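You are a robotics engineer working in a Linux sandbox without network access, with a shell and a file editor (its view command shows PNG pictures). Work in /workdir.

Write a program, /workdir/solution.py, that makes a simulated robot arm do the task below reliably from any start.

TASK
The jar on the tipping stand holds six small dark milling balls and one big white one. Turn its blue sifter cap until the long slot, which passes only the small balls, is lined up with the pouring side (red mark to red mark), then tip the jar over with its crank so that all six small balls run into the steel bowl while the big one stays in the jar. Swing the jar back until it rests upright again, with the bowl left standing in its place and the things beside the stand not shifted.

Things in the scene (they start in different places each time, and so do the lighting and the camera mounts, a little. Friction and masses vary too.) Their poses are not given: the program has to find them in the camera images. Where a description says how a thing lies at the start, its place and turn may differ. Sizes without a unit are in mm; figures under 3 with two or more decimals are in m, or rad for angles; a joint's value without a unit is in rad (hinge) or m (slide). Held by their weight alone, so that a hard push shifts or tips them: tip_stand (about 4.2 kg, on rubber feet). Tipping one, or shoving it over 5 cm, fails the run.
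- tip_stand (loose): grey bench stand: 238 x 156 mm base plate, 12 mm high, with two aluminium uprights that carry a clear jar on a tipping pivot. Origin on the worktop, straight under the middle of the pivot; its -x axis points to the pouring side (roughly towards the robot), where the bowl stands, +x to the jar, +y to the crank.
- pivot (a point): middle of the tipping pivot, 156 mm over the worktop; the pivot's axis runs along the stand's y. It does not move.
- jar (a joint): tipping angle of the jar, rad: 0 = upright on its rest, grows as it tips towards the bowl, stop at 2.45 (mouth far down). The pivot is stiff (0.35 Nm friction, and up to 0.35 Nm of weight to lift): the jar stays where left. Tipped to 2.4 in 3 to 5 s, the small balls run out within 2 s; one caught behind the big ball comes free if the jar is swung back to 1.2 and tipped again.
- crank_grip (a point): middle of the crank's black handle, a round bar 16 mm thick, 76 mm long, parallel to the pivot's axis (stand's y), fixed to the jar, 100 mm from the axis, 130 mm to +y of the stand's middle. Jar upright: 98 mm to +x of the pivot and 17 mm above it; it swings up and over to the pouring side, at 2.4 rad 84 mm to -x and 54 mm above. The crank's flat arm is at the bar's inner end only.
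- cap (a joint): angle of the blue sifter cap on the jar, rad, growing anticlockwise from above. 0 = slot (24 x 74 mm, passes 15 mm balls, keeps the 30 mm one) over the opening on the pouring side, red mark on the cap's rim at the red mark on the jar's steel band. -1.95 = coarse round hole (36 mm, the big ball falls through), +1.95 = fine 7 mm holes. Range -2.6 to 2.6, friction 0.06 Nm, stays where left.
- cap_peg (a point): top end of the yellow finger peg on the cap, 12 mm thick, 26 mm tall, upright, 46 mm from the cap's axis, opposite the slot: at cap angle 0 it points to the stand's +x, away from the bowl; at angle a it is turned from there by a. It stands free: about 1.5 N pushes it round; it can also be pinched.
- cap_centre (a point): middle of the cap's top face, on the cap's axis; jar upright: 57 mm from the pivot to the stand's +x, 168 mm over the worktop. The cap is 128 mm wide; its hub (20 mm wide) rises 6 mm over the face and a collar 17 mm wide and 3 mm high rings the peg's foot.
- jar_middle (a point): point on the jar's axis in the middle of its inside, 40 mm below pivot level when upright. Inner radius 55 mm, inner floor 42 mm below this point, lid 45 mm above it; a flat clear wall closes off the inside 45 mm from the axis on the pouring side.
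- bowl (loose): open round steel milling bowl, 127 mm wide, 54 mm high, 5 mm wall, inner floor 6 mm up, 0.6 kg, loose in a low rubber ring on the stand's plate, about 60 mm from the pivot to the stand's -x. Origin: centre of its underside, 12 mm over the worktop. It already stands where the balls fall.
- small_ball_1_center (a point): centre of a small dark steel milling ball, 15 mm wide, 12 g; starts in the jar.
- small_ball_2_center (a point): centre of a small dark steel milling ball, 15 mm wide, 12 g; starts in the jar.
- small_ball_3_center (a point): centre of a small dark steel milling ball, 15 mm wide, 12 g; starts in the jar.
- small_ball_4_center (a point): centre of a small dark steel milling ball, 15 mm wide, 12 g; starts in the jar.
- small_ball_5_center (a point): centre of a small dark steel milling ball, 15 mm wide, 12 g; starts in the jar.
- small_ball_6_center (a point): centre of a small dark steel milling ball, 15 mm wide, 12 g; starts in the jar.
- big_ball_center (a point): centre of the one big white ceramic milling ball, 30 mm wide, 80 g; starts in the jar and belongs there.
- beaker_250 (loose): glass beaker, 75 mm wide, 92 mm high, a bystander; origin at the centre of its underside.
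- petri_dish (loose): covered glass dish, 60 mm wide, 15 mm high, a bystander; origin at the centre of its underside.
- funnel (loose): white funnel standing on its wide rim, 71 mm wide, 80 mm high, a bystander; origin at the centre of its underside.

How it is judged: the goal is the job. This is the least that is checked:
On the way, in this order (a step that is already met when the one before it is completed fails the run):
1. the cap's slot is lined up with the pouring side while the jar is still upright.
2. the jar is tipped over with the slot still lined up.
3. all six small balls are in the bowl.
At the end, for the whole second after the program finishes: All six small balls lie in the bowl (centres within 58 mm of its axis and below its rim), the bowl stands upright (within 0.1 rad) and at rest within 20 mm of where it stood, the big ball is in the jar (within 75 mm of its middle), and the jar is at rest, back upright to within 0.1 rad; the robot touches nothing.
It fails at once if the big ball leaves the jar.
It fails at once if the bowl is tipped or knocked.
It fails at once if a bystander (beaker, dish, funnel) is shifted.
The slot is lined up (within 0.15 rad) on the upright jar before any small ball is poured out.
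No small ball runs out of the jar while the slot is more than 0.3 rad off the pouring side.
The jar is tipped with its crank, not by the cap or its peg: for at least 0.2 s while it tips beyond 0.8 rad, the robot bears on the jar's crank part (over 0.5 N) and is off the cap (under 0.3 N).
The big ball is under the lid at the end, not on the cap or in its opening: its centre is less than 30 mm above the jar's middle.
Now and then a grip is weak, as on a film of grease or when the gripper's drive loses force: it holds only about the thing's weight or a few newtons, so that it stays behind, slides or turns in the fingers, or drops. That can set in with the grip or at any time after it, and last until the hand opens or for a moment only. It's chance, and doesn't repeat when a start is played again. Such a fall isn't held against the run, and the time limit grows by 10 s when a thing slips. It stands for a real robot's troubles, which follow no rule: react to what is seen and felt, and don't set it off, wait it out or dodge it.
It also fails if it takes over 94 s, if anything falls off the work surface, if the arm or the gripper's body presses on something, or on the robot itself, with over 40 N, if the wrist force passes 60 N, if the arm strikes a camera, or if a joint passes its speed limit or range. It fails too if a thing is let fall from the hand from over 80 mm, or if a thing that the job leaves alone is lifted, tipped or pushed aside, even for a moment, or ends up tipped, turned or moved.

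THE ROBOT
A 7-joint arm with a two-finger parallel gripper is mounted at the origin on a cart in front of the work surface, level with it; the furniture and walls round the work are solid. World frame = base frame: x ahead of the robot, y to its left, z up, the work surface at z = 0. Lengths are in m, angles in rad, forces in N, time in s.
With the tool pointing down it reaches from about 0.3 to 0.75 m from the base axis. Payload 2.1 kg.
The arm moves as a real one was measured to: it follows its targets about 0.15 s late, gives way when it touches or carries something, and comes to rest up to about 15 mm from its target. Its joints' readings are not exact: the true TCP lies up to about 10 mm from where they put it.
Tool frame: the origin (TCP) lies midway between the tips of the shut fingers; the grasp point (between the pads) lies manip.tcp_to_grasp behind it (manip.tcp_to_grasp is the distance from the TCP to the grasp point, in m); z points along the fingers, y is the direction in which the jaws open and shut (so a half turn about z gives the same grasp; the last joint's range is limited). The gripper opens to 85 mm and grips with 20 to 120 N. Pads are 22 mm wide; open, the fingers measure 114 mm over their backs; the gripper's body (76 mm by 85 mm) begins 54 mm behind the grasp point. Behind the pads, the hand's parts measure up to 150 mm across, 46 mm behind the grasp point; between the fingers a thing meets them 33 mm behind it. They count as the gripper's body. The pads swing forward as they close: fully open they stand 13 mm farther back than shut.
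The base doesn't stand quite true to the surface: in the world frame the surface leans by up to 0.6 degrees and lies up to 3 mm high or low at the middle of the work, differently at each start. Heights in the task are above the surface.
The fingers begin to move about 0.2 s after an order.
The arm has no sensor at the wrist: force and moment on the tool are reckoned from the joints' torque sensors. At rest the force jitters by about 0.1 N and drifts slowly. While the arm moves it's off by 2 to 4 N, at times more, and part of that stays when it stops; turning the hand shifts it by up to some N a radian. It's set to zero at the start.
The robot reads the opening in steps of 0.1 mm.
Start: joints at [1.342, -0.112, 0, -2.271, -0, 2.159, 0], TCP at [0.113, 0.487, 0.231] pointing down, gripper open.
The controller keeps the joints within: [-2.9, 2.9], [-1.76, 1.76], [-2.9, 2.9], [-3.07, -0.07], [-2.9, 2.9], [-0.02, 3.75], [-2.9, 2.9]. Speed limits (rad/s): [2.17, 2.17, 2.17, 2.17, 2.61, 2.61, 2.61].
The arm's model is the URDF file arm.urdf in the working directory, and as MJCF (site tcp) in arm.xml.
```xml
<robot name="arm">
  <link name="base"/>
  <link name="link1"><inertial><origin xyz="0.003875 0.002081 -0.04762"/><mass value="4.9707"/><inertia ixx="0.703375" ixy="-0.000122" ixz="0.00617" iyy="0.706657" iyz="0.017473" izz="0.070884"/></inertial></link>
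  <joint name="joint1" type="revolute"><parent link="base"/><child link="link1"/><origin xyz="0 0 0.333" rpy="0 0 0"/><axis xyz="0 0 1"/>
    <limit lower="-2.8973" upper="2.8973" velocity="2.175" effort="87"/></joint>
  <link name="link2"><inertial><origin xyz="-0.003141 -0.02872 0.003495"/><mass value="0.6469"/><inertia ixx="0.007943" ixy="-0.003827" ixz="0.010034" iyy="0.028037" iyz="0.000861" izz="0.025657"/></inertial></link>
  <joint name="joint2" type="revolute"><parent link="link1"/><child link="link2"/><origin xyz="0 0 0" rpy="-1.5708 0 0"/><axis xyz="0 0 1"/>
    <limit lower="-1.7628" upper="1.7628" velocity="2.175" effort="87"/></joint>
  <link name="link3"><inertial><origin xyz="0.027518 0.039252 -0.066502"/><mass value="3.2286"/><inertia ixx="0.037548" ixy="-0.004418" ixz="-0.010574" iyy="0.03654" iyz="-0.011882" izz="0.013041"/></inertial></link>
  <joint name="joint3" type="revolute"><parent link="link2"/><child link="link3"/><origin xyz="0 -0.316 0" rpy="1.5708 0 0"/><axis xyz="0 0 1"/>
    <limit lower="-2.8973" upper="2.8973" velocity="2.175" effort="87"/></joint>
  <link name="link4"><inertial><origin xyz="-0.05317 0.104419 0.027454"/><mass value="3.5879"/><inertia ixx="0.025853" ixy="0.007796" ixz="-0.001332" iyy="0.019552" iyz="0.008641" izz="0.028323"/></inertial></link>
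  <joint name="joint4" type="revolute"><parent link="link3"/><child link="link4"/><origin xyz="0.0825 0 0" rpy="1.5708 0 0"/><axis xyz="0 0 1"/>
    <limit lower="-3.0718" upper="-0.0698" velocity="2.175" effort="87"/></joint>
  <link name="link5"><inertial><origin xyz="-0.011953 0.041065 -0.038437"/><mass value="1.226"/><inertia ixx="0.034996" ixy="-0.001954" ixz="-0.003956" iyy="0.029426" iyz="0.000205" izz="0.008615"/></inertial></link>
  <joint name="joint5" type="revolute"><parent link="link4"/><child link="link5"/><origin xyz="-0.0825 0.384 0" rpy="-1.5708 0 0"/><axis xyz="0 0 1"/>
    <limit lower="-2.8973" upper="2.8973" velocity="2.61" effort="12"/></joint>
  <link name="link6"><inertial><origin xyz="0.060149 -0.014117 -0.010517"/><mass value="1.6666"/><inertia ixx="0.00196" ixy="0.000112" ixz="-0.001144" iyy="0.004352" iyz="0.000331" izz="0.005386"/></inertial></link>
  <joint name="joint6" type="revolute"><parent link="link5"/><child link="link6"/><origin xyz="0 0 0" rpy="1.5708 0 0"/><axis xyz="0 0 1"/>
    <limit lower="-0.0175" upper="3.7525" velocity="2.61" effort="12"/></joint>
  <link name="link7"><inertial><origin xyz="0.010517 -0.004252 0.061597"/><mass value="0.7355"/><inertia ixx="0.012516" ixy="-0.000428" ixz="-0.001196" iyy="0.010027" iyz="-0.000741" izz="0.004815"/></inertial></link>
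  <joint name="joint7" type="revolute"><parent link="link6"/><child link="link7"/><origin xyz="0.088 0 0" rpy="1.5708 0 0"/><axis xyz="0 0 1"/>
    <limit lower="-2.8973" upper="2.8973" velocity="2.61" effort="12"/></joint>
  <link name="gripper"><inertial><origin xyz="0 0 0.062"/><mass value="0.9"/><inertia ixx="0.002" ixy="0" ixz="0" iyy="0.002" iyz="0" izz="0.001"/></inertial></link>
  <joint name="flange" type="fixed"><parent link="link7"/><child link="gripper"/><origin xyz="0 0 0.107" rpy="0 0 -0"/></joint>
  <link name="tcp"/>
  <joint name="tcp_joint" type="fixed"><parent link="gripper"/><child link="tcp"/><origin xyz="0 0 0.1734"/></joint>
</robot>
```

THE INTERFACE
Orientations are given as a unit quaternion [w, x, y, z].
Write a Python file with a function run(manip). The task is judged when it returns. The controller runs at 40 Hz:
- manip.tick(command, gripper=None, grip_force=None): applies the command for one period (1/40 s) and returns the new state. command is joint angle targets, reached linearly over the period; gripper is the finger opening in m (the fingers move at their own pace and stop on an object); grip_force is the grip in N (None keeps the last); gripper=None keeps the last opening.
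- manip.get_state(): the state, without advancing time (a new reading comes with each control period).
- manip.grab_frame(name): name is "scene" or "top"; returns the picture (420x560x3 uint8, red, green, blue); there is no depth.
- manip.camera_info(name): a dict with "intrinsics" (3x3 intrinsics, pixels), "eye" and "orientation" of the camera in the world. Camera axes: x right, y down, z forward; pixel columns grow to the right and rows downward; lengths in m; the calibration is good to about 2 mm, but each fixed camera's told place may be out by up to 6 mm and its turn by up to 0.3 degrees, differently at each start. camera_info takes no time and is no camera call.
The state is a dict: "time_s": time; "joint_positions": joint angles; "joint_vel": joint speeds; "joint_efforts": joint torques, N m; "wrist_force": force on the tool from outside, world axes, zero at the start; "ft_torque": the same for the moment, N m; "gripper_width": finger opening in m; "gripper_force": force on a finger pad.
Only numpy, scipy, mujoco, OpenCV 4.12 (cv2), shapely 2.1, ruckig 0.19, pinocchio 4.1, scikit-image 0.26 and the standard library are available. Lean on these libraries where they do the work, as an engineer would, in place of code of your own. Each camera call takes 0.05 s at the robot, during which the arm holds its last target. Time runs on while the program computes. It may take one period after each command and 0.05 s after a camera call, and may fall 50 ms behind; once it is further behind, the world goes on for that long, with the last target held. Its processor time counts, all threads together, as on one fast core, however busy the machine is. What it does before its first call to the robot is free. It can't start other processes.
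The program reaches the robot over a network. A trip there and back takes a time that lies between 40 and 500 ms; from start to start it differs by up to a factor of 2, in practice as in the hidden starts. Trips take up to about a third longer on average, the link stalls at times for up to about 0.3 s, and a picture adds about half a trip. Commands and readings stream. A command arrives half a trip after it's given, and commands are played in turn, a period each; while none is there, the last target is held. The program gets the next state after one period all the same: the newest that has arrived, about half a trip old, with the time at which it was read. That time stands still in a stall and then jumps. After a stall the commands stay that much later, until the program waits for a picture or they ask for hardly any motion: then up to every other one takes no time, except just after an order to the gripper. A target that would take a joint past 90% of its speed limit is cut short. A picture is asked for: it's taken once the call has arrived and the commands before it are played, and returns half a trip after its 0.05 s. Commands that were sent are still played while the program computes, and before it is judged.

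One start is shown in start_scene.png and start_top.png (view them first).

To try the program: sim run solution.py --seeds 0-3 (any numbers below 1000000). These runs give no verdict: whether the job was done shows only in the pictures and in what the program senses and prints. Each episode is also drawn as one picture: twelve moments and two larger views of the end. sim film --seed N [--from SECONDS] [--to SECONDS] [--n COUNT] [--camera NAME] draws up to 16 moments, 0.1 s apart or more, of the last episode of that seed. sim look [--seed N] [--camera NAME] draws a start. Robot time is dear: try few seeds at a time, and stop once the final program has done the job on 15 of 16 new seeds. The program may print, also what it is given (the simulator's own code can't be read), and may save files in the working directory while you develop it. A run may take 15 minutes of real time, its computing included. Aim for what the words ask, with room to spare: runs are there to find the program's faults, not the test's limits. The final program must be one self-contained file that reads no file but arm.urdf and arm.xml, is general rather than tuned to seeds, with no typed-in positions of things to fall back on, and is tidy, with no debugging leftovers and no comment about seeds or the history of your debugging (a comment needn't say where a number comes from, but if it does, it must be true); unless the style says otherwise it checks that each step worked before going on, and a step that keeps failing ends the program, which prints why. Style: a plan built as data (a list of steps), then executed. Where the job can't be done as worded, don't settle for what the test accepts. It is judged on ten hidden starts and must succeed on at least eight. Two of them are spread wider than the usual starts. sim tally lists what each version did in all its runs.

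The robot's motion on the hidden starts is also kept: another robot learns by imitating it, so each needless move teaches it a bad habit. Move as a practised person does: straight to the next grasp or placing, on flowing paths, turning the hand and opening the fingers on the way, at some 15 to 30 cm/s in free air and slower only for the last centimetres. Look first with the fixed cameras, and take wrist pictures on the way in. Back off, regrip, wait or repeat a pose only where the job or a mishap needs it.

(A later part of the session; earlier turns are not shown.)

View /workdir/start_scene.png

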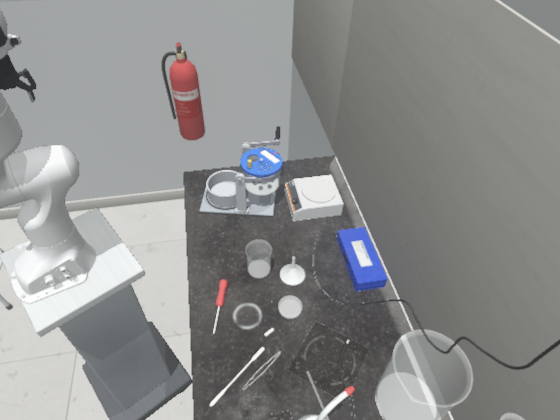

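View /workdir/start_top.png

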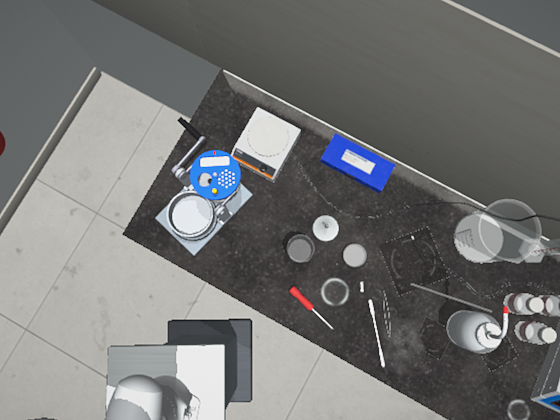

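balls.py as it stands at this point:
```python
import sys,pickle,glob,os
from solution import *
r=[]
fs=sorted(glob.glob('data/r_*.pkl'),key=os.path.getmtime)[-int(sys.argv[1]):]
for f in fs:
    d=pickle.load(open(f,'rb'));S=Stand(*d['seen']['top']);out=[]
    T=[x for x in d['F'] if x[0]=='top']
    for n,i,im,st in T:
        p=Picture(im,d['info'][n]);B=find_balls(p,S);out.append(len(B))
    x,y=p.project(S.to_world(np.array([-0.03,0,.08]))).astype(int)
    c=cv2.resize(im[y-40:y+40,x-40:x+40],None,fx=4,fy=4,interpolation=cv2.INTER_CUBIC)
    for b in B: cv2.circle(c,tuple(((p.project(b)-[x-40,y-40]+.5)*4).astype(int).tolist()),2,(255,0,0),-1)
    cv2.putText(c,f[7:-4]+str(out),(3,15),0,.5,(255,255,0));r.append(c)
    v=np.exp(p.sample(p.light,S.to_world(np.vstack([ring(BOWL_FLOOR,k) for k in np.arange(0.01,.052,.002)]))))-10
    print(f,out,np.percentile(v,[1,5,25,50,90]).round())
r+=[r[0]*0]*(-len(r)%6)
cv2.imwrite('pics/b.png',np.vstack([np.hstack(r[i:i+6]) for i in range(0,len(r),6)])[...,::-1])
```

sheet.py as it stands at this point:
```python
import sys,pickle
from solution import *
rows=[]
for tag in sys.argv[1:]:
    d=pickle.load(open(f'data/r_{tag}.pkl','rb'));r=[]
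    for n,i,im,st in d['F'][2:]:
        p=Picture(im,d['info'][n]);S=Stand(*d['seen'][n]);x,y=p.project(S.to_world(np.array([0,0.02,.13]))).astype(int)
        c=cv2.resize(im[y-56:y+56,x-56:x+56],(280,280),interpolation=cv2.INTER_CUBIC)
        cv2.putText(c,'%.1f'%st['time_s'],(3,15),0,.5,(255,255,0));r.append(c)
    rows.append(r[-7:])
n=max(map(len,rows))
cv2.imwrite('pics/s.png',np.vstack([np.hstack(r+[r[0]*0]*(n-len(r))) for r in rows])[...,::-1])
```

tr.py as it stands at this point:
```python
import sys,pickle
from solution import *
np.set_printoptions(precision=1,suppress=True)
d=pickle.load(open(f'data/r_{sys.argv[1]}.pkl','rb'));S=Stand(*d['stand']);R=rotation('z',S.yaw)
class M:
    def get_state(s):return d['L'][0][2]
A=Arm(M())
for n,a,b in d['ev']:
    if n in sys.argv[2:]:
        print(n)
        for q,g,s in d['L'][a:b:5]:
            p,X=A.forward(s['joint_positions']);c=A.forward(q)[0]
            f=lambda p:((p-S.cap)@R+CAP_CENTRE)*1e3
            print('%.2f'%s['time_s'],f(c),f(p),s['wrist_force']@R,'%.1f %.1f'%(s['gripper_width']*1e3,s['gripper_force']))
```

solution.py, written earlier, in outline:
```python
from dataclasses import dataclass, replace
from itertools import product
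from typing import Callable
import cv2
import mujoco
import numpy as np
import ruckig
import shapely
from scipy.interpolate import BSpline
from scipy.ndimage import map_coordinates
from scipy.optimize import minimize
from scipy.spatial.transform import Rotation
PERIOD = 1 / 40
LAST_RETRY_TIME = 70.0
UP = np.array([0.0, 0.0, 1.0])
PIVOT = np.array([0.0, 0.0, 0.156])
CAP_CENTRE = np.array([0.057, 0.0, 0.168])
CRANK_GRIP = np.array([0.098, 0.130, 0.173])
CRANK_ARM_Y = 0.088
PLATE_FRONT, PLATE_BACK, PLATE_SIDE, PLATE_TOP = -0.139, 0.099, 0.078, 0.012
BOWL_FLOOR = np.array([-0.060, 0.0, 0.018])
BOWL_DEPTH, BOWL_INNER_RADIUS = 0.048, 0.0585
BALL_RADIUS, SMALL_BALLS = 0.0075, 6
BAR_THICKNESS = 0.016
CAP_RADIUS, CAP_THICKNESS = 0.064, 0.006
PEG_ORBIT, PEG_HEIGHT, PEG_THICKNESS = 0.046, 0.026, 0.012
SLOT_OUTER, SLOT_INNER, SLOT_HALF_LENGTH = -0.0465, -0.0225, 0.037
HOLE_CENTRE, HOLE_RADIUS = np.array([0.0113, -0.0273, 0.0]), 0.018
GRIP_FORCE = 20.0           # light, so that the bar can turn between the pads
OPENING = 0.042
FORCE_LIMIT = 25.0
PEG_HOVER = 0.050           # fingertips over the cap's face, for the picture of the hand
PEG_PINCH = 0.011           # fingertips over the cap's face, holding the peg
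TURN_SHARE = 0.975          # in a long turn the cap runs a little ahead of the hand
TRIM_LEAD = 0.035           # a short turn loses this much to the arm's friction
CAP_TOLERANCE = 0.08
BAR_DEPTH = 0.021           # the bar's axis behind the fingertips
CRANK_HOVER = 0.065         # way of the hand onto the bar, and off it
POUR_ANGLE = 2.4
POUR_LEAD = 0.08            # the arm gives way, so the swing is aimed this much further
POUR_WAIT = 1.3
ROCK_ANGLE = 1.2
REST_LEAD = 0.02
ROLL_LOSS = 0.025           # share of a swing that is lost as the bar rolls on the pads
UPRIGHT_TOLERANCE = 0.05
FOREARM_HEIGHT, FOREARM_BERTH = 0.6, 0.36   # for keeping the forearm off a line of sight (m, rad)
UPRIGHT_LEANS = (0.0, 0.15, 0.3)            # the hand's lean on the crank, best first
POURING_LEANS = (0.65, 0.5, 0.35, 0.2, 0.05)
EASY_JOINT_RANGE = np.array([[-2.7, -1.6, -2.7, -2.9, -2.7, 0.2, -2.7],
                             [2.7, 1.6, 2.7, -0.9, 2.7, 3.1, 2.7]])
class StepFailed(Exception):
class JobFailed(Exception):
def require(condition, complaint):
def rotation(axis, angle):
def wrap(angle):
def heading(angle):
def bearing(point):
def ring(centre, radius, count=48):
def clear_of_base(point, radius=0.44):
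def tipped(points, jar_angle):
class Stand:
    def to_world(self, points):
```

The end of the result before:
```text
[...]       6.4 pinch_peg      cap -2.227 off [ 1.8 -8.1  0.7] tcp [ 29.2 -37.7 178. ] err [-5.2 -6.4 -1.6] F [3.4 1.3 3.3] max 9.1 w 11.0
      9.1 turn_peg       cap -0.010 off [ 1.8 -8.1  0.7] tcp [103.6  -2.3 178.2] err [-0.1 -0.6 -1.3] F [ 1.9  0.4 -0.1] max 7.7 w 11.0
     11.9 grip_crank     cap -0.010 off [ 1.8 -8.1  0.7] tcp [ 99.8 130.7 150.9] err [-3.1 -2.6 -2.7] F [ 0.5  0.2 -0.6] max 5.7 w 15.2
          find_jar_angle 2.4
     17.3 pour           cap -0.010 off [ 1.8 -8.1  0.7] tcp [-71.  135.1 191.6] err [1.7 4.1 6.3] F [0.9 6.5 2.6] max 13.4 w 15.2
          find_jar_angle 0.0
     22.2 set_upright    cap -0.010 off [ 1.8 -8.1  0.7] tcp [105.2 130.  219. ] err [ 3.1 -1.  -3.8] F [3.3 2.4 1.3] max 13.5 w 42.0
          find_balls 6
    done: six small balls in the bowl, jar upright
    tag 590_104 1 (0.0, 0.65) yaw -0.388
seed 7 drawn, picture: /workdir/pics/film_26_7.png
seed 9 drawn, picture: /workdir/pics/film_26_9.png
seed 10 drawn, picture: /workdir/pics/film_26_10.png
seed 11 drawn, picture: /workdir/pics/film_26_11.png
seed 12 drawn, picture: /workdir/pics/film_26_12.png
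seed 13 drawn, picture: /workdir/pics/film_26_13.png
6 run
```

```bash
cd /workdir; python3 balls.py 6; python3 sheet.py 523_206 540_257 520_210 457_303; python3 tr.py 523_206 pinch_peg | tail -8
```

View /workdir/pics/b.png

View /workdir/pics/s.png

```text
data/r_520_210.pkl [0, 6, 6] [ 62. 124. 211. 212. 214.]
data/r_523_206.pkl [0, 6, 6] [ 36. 104. 216. 216. 222.]
data/r_457_303.pkl [0, 6, 6] [ 41.  67. 141. 210. 212.]
data/r_540_257.pkl [0, 6, 6] [ 39.  83. 149. 151. 235.]
data/r_548_199.pkl [0, 6, 6] [ 38.  72. 228. 229. 231.]
data/r_590_104.pkl [0, 6, 6] [ 60. 126. 197. 198. 212.]
6.10 [ 55.  -36.3 177.7] [ 51.  -42.2 187.5] [ 1.7 -3.9  1.7] 42.0 0.0
6.22 [ 55.  -36.3 177.7] [ 52.  -41.7 179.3] [ 0.5 -3.   0.3] 42.0 0.0
6.35 [ 55.  -36.3 177.7] [ 52.6 -41.3 177. ] [ 0.7 -3.6  1.8] 42.0 0.0
6.47 [ 55.  -36.3 177.7] [ 52.8 -41.  177.1] [ 0.7 -3.8  2.5] 42.0 0.0
6.60 [ 55.  -36.3 177.7] [ 52.8 -41.  177.1] [ 0.7 -3.7  2.8] 35.8 0.0
6.72 [ 55.  -36.3 177.7] [ 52.9 -41.7 176.9] [ -1.3 -13.2   5.5] 24.6 5.6
6.85 [ 55.  -36.3 177.7] [ 54.4 -47.4 174.8] [ -0.8 -14.2   5. ] 13.3 5.9
6.97 [ 55.  -36.3 177.7] [ 54.9 -48.5 174.7] [  2.4 -10.7   3.2] 11.1 19.9
```

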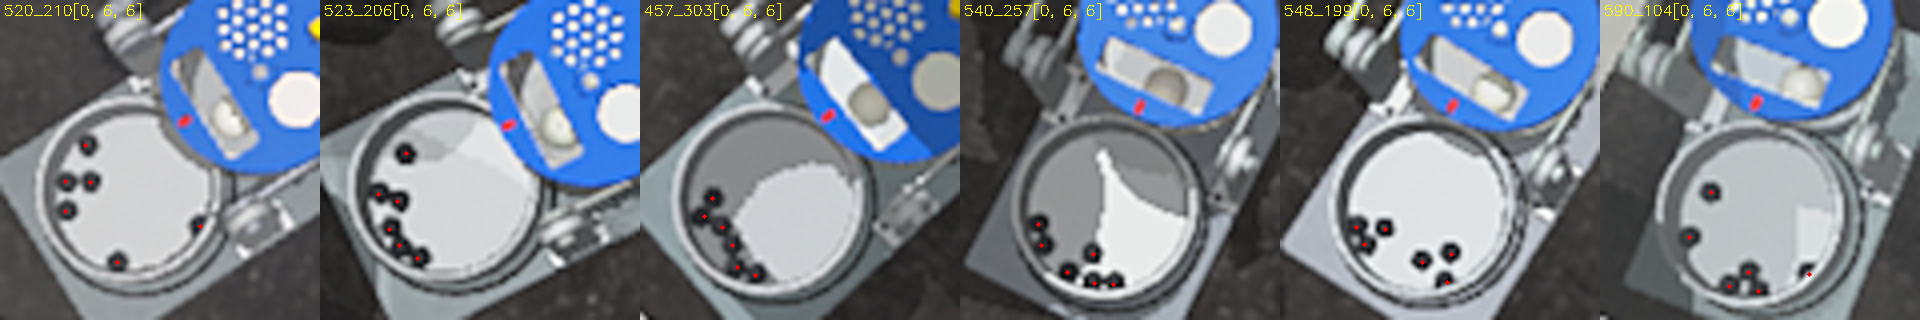

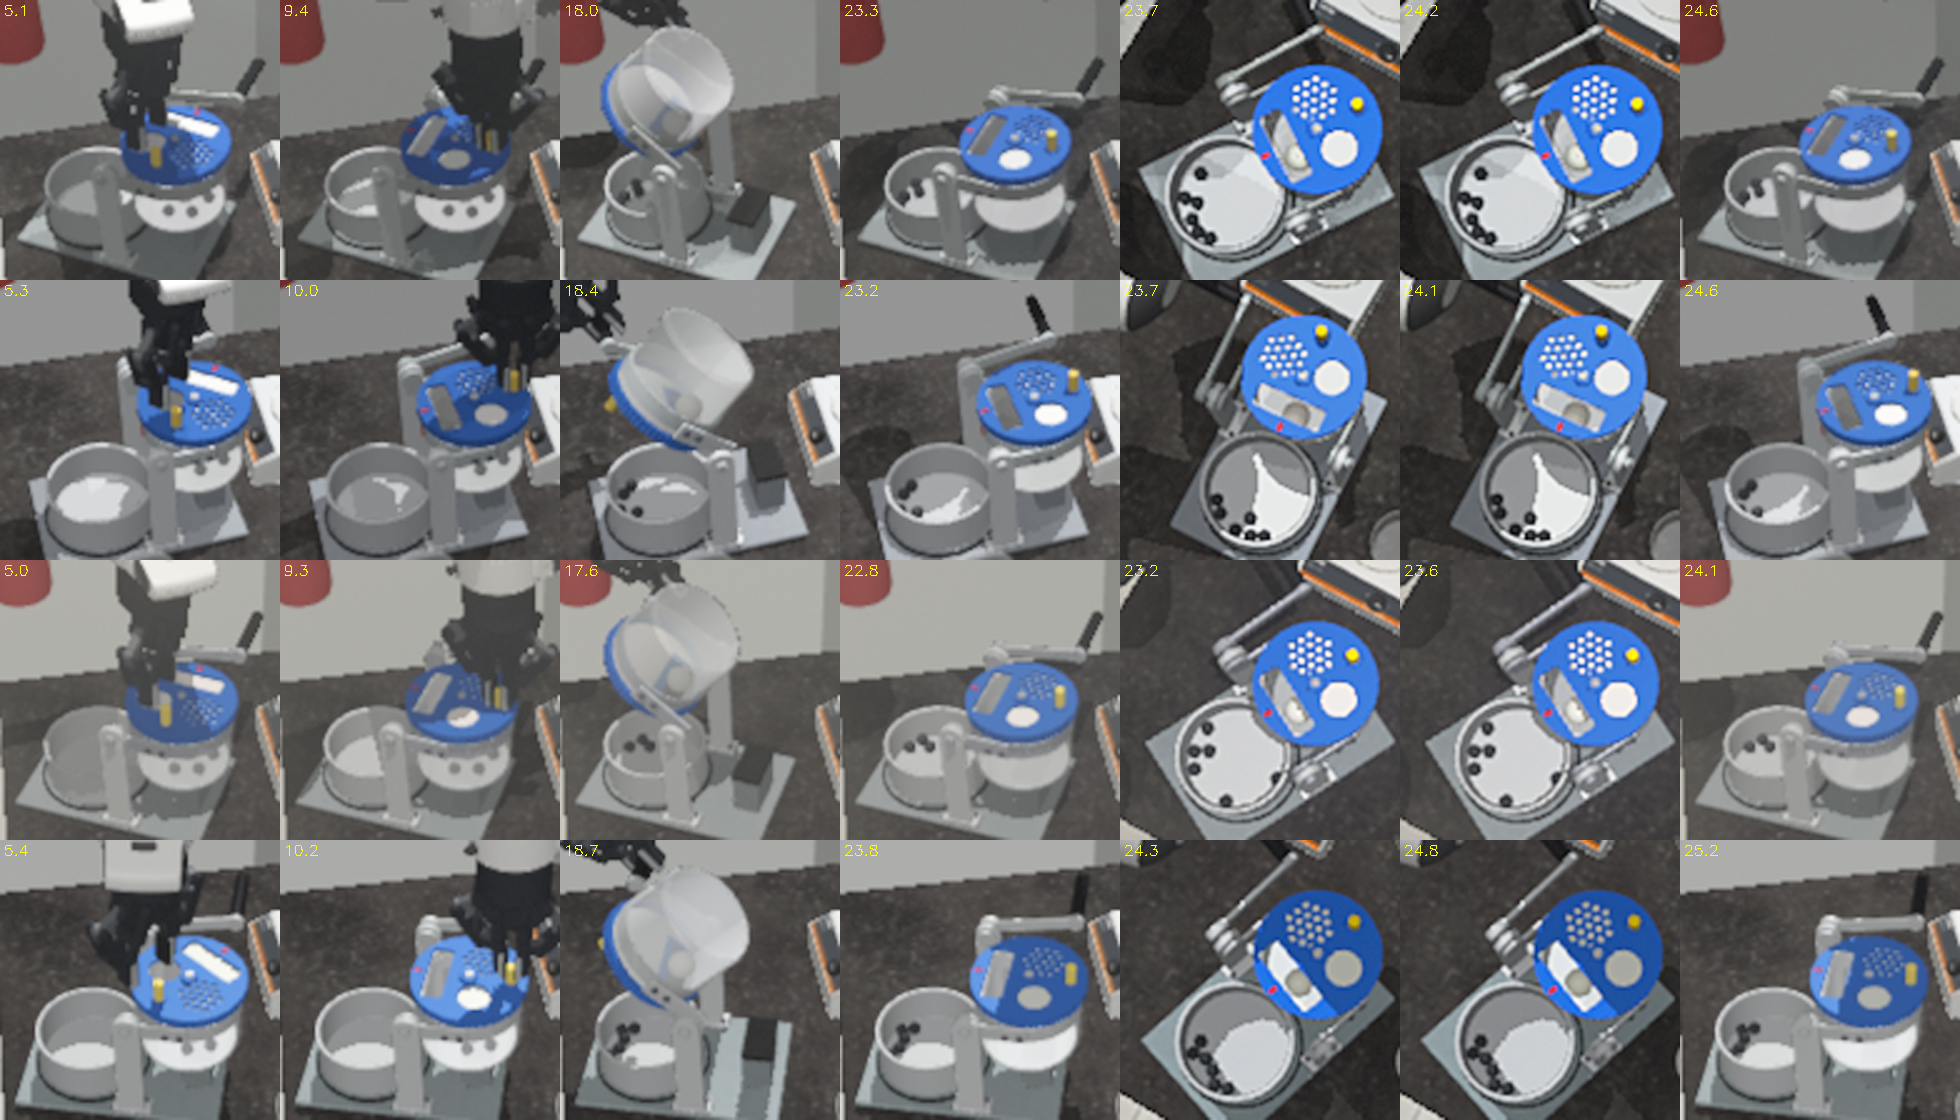

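```bash
cd /workdir; cat > hv.py <<'E'
import sys,pickle,glob,os
from solution import *
np.set_printoptions(precision=1,suppress=True)
r=[]
for f in sorted(glob.glob('data/r_*.pkl'),key=os.path.getmtime)[-12:]:
    d=pickle.load(open(f,'rb'));o=[]
    for k in(2,3):
        n,i,im,st=d['F'][k]
        class M:
            def get_state(s):return st
        A=Arm(M());p=Picture(im,d['info'][n]);pos,ax=A.measured();sh=find_hand(p,pos,ax,A.width);o.append(sh)
        x,y=p.project(pos).astype(int);c=cv2.resize(im[y-62:y+18,x-30:x+30],None,fx=4,fy=4,interpolation=cv2.INTER_CUBIC)
        sil=shapely.union_all([p.outline(pos+q@ax.T) for q in gripper_parts(A.width)])-p.outline(pos+np.vstack([ring(-b*UP,.036,24) for b in(.1734,.2)])@ax.T)
        for g in shapely.get_rings(shapely.get_parts(sil)):cv2.polylines(c,[((np.array(g.coords)+sh-[x-30,y-62]+.5)*4).astype(np.int32)],True,(255,0,0),1)
        r.append(c)
    print(f,*o,o[1]-o[0])
cv2.imwrite('pics/h.png',np.vstack([np.hstack(r[i:i+8]) for i in range(0,24,8)])[...,::-1])
E
python3 hv.py
```

View /workdir/pics/h.png

```bash
cd /workdir; cat > faultA.py <<'E'

# dev only: open the fingers briefly while turning the cap, while lifting and while returning; undercount once
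_t=_Proxy.tick;_st={'step':None,'n':0,'done':set()}
def _tick(s,q,g=None,f=None):
    _st['n']+=1
    for name,a,b in(('turn',20,200),('pour',15,50),('back',25,200)):
        if _st['step']==name and name not in _st['done'] and _st['n']>a:
            if _st['n']>b: _st['done'].add(name)
            else: g=0.03 if name!='pour' else 0.019
            if name=='pour' and _st['n']>45: g=0.0
    return _t(s,q,g,f)
_Proxy.tick=_tick
def _mk(m,name):
    f=getattr(Job,m)
    def g(self,*a):
        _st.update(step=name,n=0)
        try:f(self,*a)
        finally:_st['step']=None;_st['done'].add(name)
    setattr(Job,m,g)
_mk('line_up_slot','turn');_mk('pour','pour');_mk('set_upright','back')
_fb=find_balls;_c=[0]
def find_balls(*a):
    _c[0]+=1;b=_fb(*a);return b[:5] if _c[0]==1 else b
E
cat solution.py wrap.py faultA.py > devA.py; sim run devA.py --seeds 14
(cat solution.py; echo 'POURING_LEANS=(0.05,);UPRIGHT_LEANS=(0.0,)'; cat wrap.py) > devB.py; sim run devB.py --seeds 15
(cat solution.py; echo 'UPRIGHT_LEANS=(0.3,)'; cat wrap.py) > devC.py; sim run devC.py --seeds 16
```

```text
data/r_459_313.pkl [-3.3 -1. ] [-3. -1.] [0.3 0. ]
data/r_476_273.pkl [-1.1 -0.7] [-1.3  0. ] [-0.2  0.7]
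data/r_564_212.pkl [-4.3  0.1] [-3.1  0. ] [ 1.1 -0.1]
data/r_512_188.pkl [-1.6  0.3] [-1.3 -0.1] [ 0.2 -0.4]
data/r_591_90.pkl [-2.  -1.9] [-1.9 -1.6] [0.1 0.3]
data/r_550_204.pkl [-0.4 -1.4] [ 0.1 -1.1] [0.6 0.3]
data/r_520_210.pkl [-1.7 -2.5] [-1.3 -2.7] [ 0.4 -0.2]
data/r_523_206.pkl [-2.1  0.6] [-1.9  0.1] [ 0.3 -0.4]
data/r_457_303.pkl [-2.5  1.1] [-2.5  1.4] [0.  0.3]
data/r_540_257.pkl [-3.3 -1.9] [-3.  -1.4] [0.3 0.4]
data/r_548_199.pkl [-1.   0.4] [-0.7  0.4] [0.3 0. ]
data/r_590_104.pkl [-2.3 -0.6] [-1.9 -0.3] [0.4 0.3]
```

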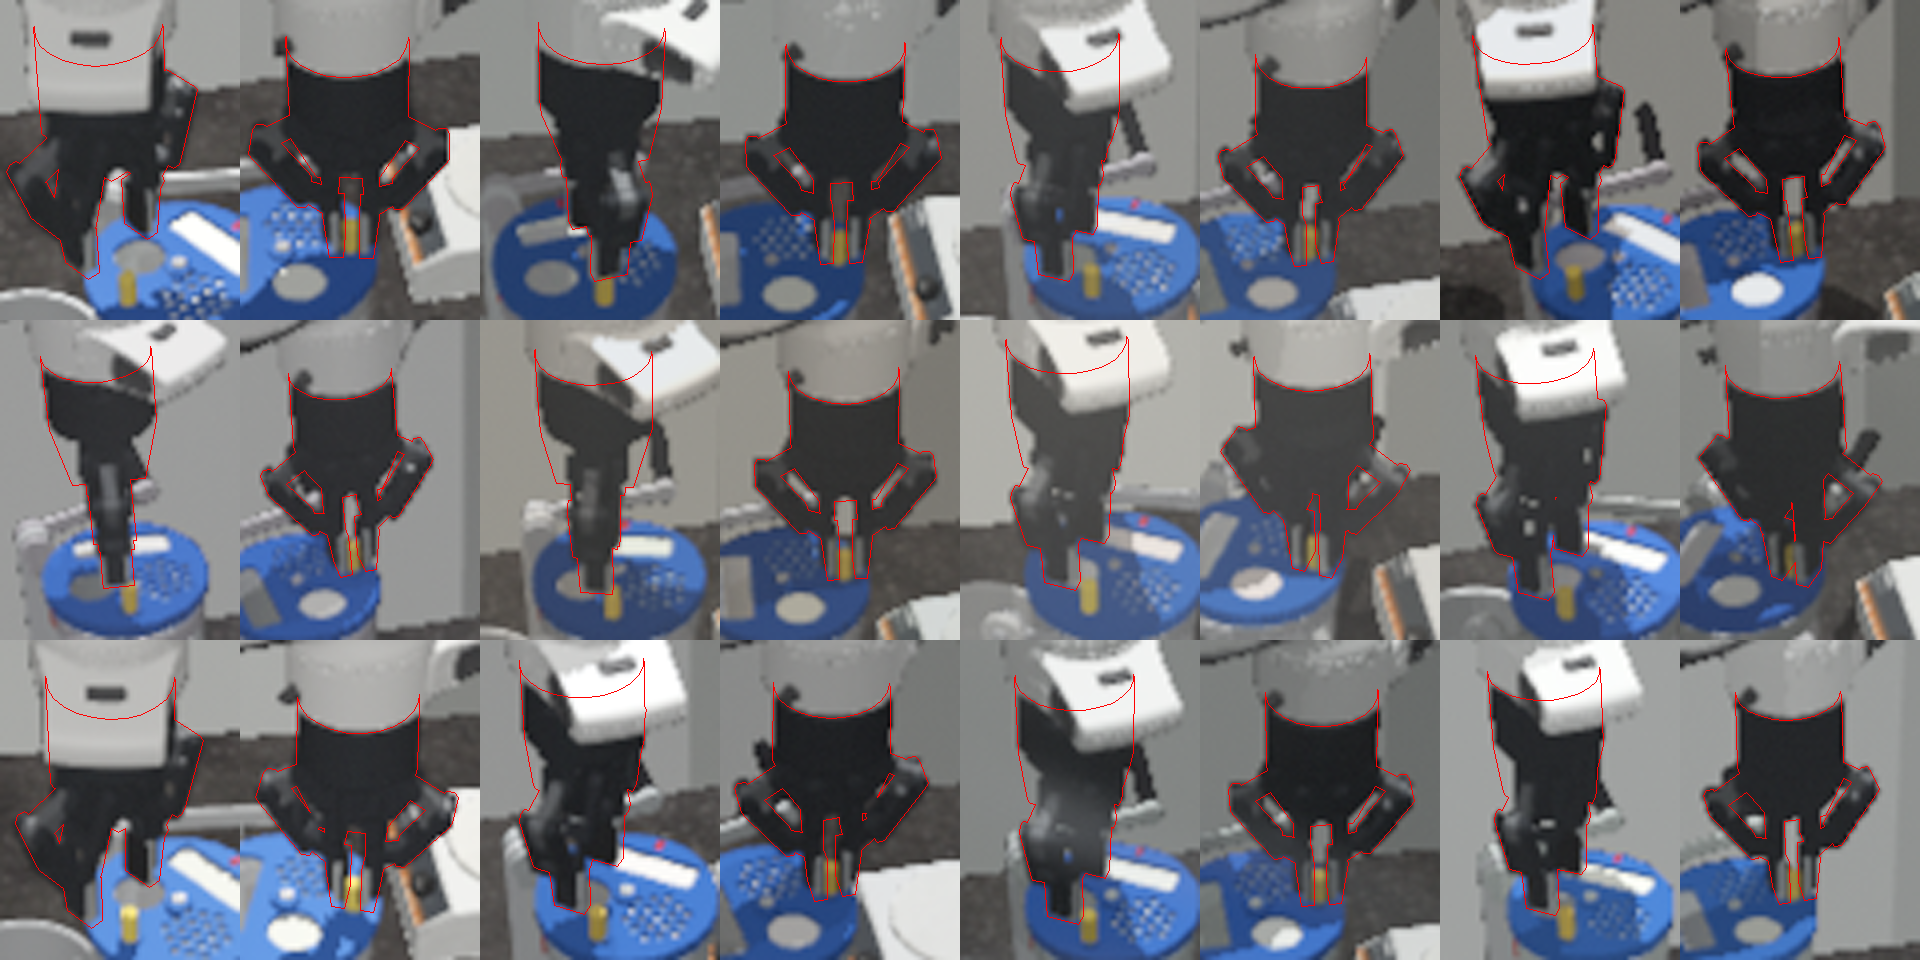

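```text
seed 14: ran (57.52 s, 0.12 s of it while the program computed)
  peaks (forces smoothed over 0.04 s; joint_speed as a share of its limit): {'wrist_N': 14.44, 'joint_speed': 0.53}
  printed:
          find_jar_angle 0.01
      0.6 survey         cap -2.350 off [ 2.2 -4.5  0. ] tcp [-643.7  509.3  230.9] err [-0. -0.  0.] F [ 0.2  0.2 -0.1] max 0.0 w 85.3
      5.0 reach_over_peg cap -2.350 off [ 6.8 -8.4 -0.5] tcp [ 14.9 -30.5 216.9] err [-5.1 -1.7 -1.6] F [-1.   1.2 -0.5] max 4.4 w 42.0
      6.8 pinch_peg      cap -2.350 off [  5.8 -11.3   1.4] tcp [ 23.3 -33.8 177.1] err [-7.6 -5.7 -1.6] F [-3.6 -2.  -0.3] max 12.5 w 11.0
      7.8 turn_peg       cap -2.350 off [  5.8 -11.3   1.4] tcp [ 31.  -41.2 177.7] err [-29.1   6.4  -1. ] F [-2.5  0.4 -2. ] max 5.1 w 18.1
    line up the slot: the peg is not between the pads; trying again
      8.8 leave_peg      cap -2.350 off [  5.8 -11.3   1.4] tcp [ 65.6 -48.3 195.8] err [  5.4  -0.6 -22.2] F [-2.4  1.  -1.9] max 4.0 w 42.0
     12.3 pinch_peg      cap -2.158 off [  5.5 -12.4   2. ] tcp [ 32.6 -40.7 178.2] err [-4.3 -5.2 -1.8] F [-2.9 -1.2  1.4] max 8.8 w 10.9
     14.9 turn_peg       cap 0.024 off [  5.5 -12.4   2. ] tcp [103.7   0.3 179.2] err [-0.8  0.6 -0.7] F [ 0.3 -1.9 -0.6] max 6.7 w 10.9
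     17.7 grip_crank     cap 0.024 off [  5.5 -12.4   2. ] tcp [100.2 130.2 150.6] err [-2.9 -1.5 -3.1] F [-1.7  0.6 -1. ] max 4.3 w 15.2
     19.3 pour           cap 0.024 off [  5.5 -12.4   2. ] tcp [ 70.9 133.5 207.9] err [ 25.3   3.1 -17.8] F [ 0.6  2.3 -1. ] max 7.0 w 8.2
    tip the jar: the crank's bar is not between the pads; trying again
     20.5 leave_crank    cap 0.024 off [  5.5 -12.4   2. ] tcp [ 42.1 134.3 269.1] err [  9.9   3.9 -20.2] F [-0.6  1.1 -1.7] max 3.6 w 42.0
          find_jar_angle 0.02
     23.0 grip_crank     cap 0.024 off [  5.5 -12.4   2. ] tcp [101.  130.8 152.4] err [-2.  -0.9 -2.2] F [-1.8  0.   0.6] max 5.7 w 15.3
          find_jar_angle 2.44
     28.5 pour           cap 0.024 off [  5.5 -12.4   2. ] tcp [-73.8 136.7 188.9] err [0.6 5.7 4.9] F [1.7 3.  2.6] max 15.3 w 15.2
     29.6 set_upright    cap 0.024 off [  5.5 -12.4   2. ] tcp [-58.5 134.1 210.2] err [-40.2   3.  -20.8] F [-4.6  2.8 -3.2] max 12.1 w 22.3
    set the jar upright: the crank's bar is not between the pads; trying again
     30.8 leave_crank    cap 0.024 off [  5.5 -12.4   2. ] tcp [-27.5 132.9 269.5] err [ 13.3   1.8 -22.5] F [ 0.4  1.9 -1.1] max 6.9 w 42.0
          find_jar_angle 1.82
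     32.9 grip_crank     cap 0.024 off [  5.5 -12.4   2. ] tcp [-30.5 133.6 226.8] err [-3.7  1.8 -2.5] F [-0.1  0.3 -3.9] max 4.2 w 15.3
          find_jar_angle 0.03
     37.0 set_upright    cap 0.024 off [  5.5 -12.4   2. ] tcp [101.5 145.9 224. ] err [ 2.5 -1.  -0.9] F [-0.4  0.9 -0.8] max 7.4 w 42.0
          find_balls 5
    find six balls in the bowl: only 5 balls are seen in the bowl; trying again
     39.2 grip_crank     cap 0.024 off [  5.5 -12.4   2. ] tcp [100.2 129.2 153.7] err [-2.6 -2.5 -1.9] F [-0.7 -1.1 -1.5] max 4.4 w 15.2
          find_jar_angle 2.44
     44.6 pour           cap 0.024 off [  5.5 -12.4   2. ] tcp [-73.7 135.4 189.1] err [0.8 5.9 4.9] F [2.9 3.7 2.9] max 14.3 w 15.2
          find_jar_angle 2.42
     50.4 pour           cap 0.024 off [  5.5 -12.4   2. ] tcp [-71.3 134.6 187.4] err [3.3 5.1 3.2] F [ 6.8  5.2 -0.1] max 10.2 w 15.2
          find_jar_angle 0.02
     55.1 set_upright    cap 0.024 off [  5.5 -12.4   2. ] tcp [102.  146.5 222.7] err [ 2.3 -0.6 -0.9] F [-0.8  0.5 -0.8] max 12.0 w 42.0
          find_balls 6
    done: six small balls in the bowl, jar upright
    tag 522_272 1 (0.0, 0.5) yaw -0.45
seed 14 drawn, picture: /workdir/pics/film_27_14.png
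1 run
seed 15: ran (32.47 s, 0.09 s of it while the program computed)
  peaks (forces smoothed over 0.04 s; joint_speed as a share of its limit): {'wrist_N': 11.28, 'joint_speed': 0.5}
  printed:
          find_jar_angle 0.0
      0.9 survey         cap -1.197 off [ 3.6 -3.5  0. ] tcp [-709.8  115.4  230.9] err [-0. -0. -0.] F [ 0.1  0.1 -0.2] max 0.0 w 85.3
      5.2 reach_over_peg cap -1.197 off [ 5.2 -5.8 -0.6] tcp [ 69.  -44.6 217.2] err [-3.2 -4.1 -1.4] F [ 2.1 -1.9  2.6] max 4.5 w 42.0
      7.2 pinch_peg      cap -1.197 off [ 5.2 -5.6 -0.6] tcp [ 74.1 -42.7 180.1] err [-2.9 -3.8 -0.4] F [ 1.1 -1.6  3.7] max 4.8 w 10.9
      9.4 turn_peg       cap -0.102 off [ 5.2 -5.6 -0.6] tcp [104.   -4.5 180.5] err [ 1.1 -3.4  0.1] F [ 2.3 -3.   1.8] max 7.3 w 10.9
     10.7 turn_peg       cap 0.010 off [ 5.2 -5.6 -0.6] tcp [104.5   0.5 180.6] err [ 0.3 -1.5  0.2] F [ 1.1 -1.7  0.7] max 4.5 w 10.9
     13.6 grip_crank     cap 0.010 off [ 5.2 -5.6 -0.6] tcp [100.3 129.9 152.2] err [-0.9 -4.2 -1.2] F [ 0.7 -0.   0.8] max 5.6 w 15.2
          find_jar_angle 2.4
     19.2 pour           cap 0.010 off [ 5.2 -5.6 -0.6] tcp [-83.6 133.  182.2] err [0.7 2.9 0.2] F [1.2 0.3 5.1] max 13.5 w 15.2
          find_jar_angle 0.05
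     24.2 set_upright    cap 0.010 off [ 5.2 -5.6 -0.6] tcp [ 66.  173.7 223.2] err [ 0.9  1.5 -0.9] F [-1.2 -0.4  0.8] max 8.4 w 42.0
    set the jar upright: the jar is still tipped by 0.05 rad; trying again
     24.2 leave_crank    cap 0.010 off [ 5.2 -5.6 -0.6] tcp [ 66.  173.7 223.2] err [ 0.9  1.5 -0.9] F [-1.2 -0.4  0.8] max 0.0 w 42.0
          find_jar_angle 0.05
     26.9 grip_crank     cap 0.010 off [ 5.2 -5.6 -0.6] tcp [ 99.6 131.3 155.8] err [-0.7 -2.8 -2.5] F [ 0.6 -0.2  0.3] max 5.4 w 15.3
          find_jar_angle 0.02
     29.4 set_upright    cap 0.010 off [ 5.2 -5.6 -0.6] tcp [ 66.3 174.1 227.8] err [ 0.8  1.5 -1. ] F [-0.1 -1.4  1.9] max 5.1 w 42.0
          find_balls 6
    done: six small balls in the bowl, jar upright
    tag 562_140 1 (0.0, 0.05) yaw -0.804
seed 15 drawn, picture: /workdir/pics/film_28_15.png
1 run
seed 16: ran (24.08 s, 0.09 s of it while the program computed)
  peaks (forces smoothed over 0.04 s; joint_speed as a share of its limit): {'wrist_N': 13.74, 'joint_speed': 0.49}
  printed:
          find_jar_angle 0.01
      0.6 survey         cap -1.533 off [ 1.6 -4.7  0. ] tcp [-590.7  411.9  230.9] err [0. 0. 0.] F [0.1 0.1 0. ] max 0.0 w 85.3
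      4.7 reach_over_peg cap -1.533 off [ 2.  -1.9  0.6] tcp [ 53.8 -51.4 216.1] err [-4.6 -2.7 -1.3] F [-4.1 -1.3  0.2] max 5.4 w 42.0
      6.5 pinch_peg      cap -1.533 off [ 1.3 -4.8  2.1] tcp [ 60.1 -47.1 178.3] err [-3.9 -6.7 -0.4] F [-4.6 -1.5  0.9] max 9.3 w 11.0
      8.8 turn_peg       cap -0.003 off [ 1.3 -4.8  2.1] tcp [105.3  -1.1 178.6] err [ 1.1 -0.6 -0.2] F [-0.1 -2.7  0.1] max 8.7 w 11.0
     11.5 grip_crank     cap -0.003 off [ 1.3 -4.8  2.1] tcp [108.1 132.4 155.3] err [-0.6 -0.2  1. ] F [ 2.  -0.2  0.2] max 6.0 w 15.2
          find_jar_angle 2.38
     17.0 pour           cap -0.003 off [ 1.3 -4.8  2.1] tcp [-70.4 135.4 195.2] err [0.3 3.2 6.6] F [-0.4  1.7  5.5] max 16.3 w 15.2
          find_jar_angle 0.04
     21.7 set_upright    cap -0.003 off [ 1.3 -4.8  2.1] tcp [ 95.8 131.2 223.5] err [ 5.1 -1.  -1. ] F [ 0.5 -0.8  0.5] max 15.3 w 42.0
          find_balls 6
    done: six small balls in the bowl, jar upright
    tag 590_109 1 (0.3, 0.65) yaw -0.333
seed 16 drawn, picture: /workdir/pics/film_29_16.png
1 run
```

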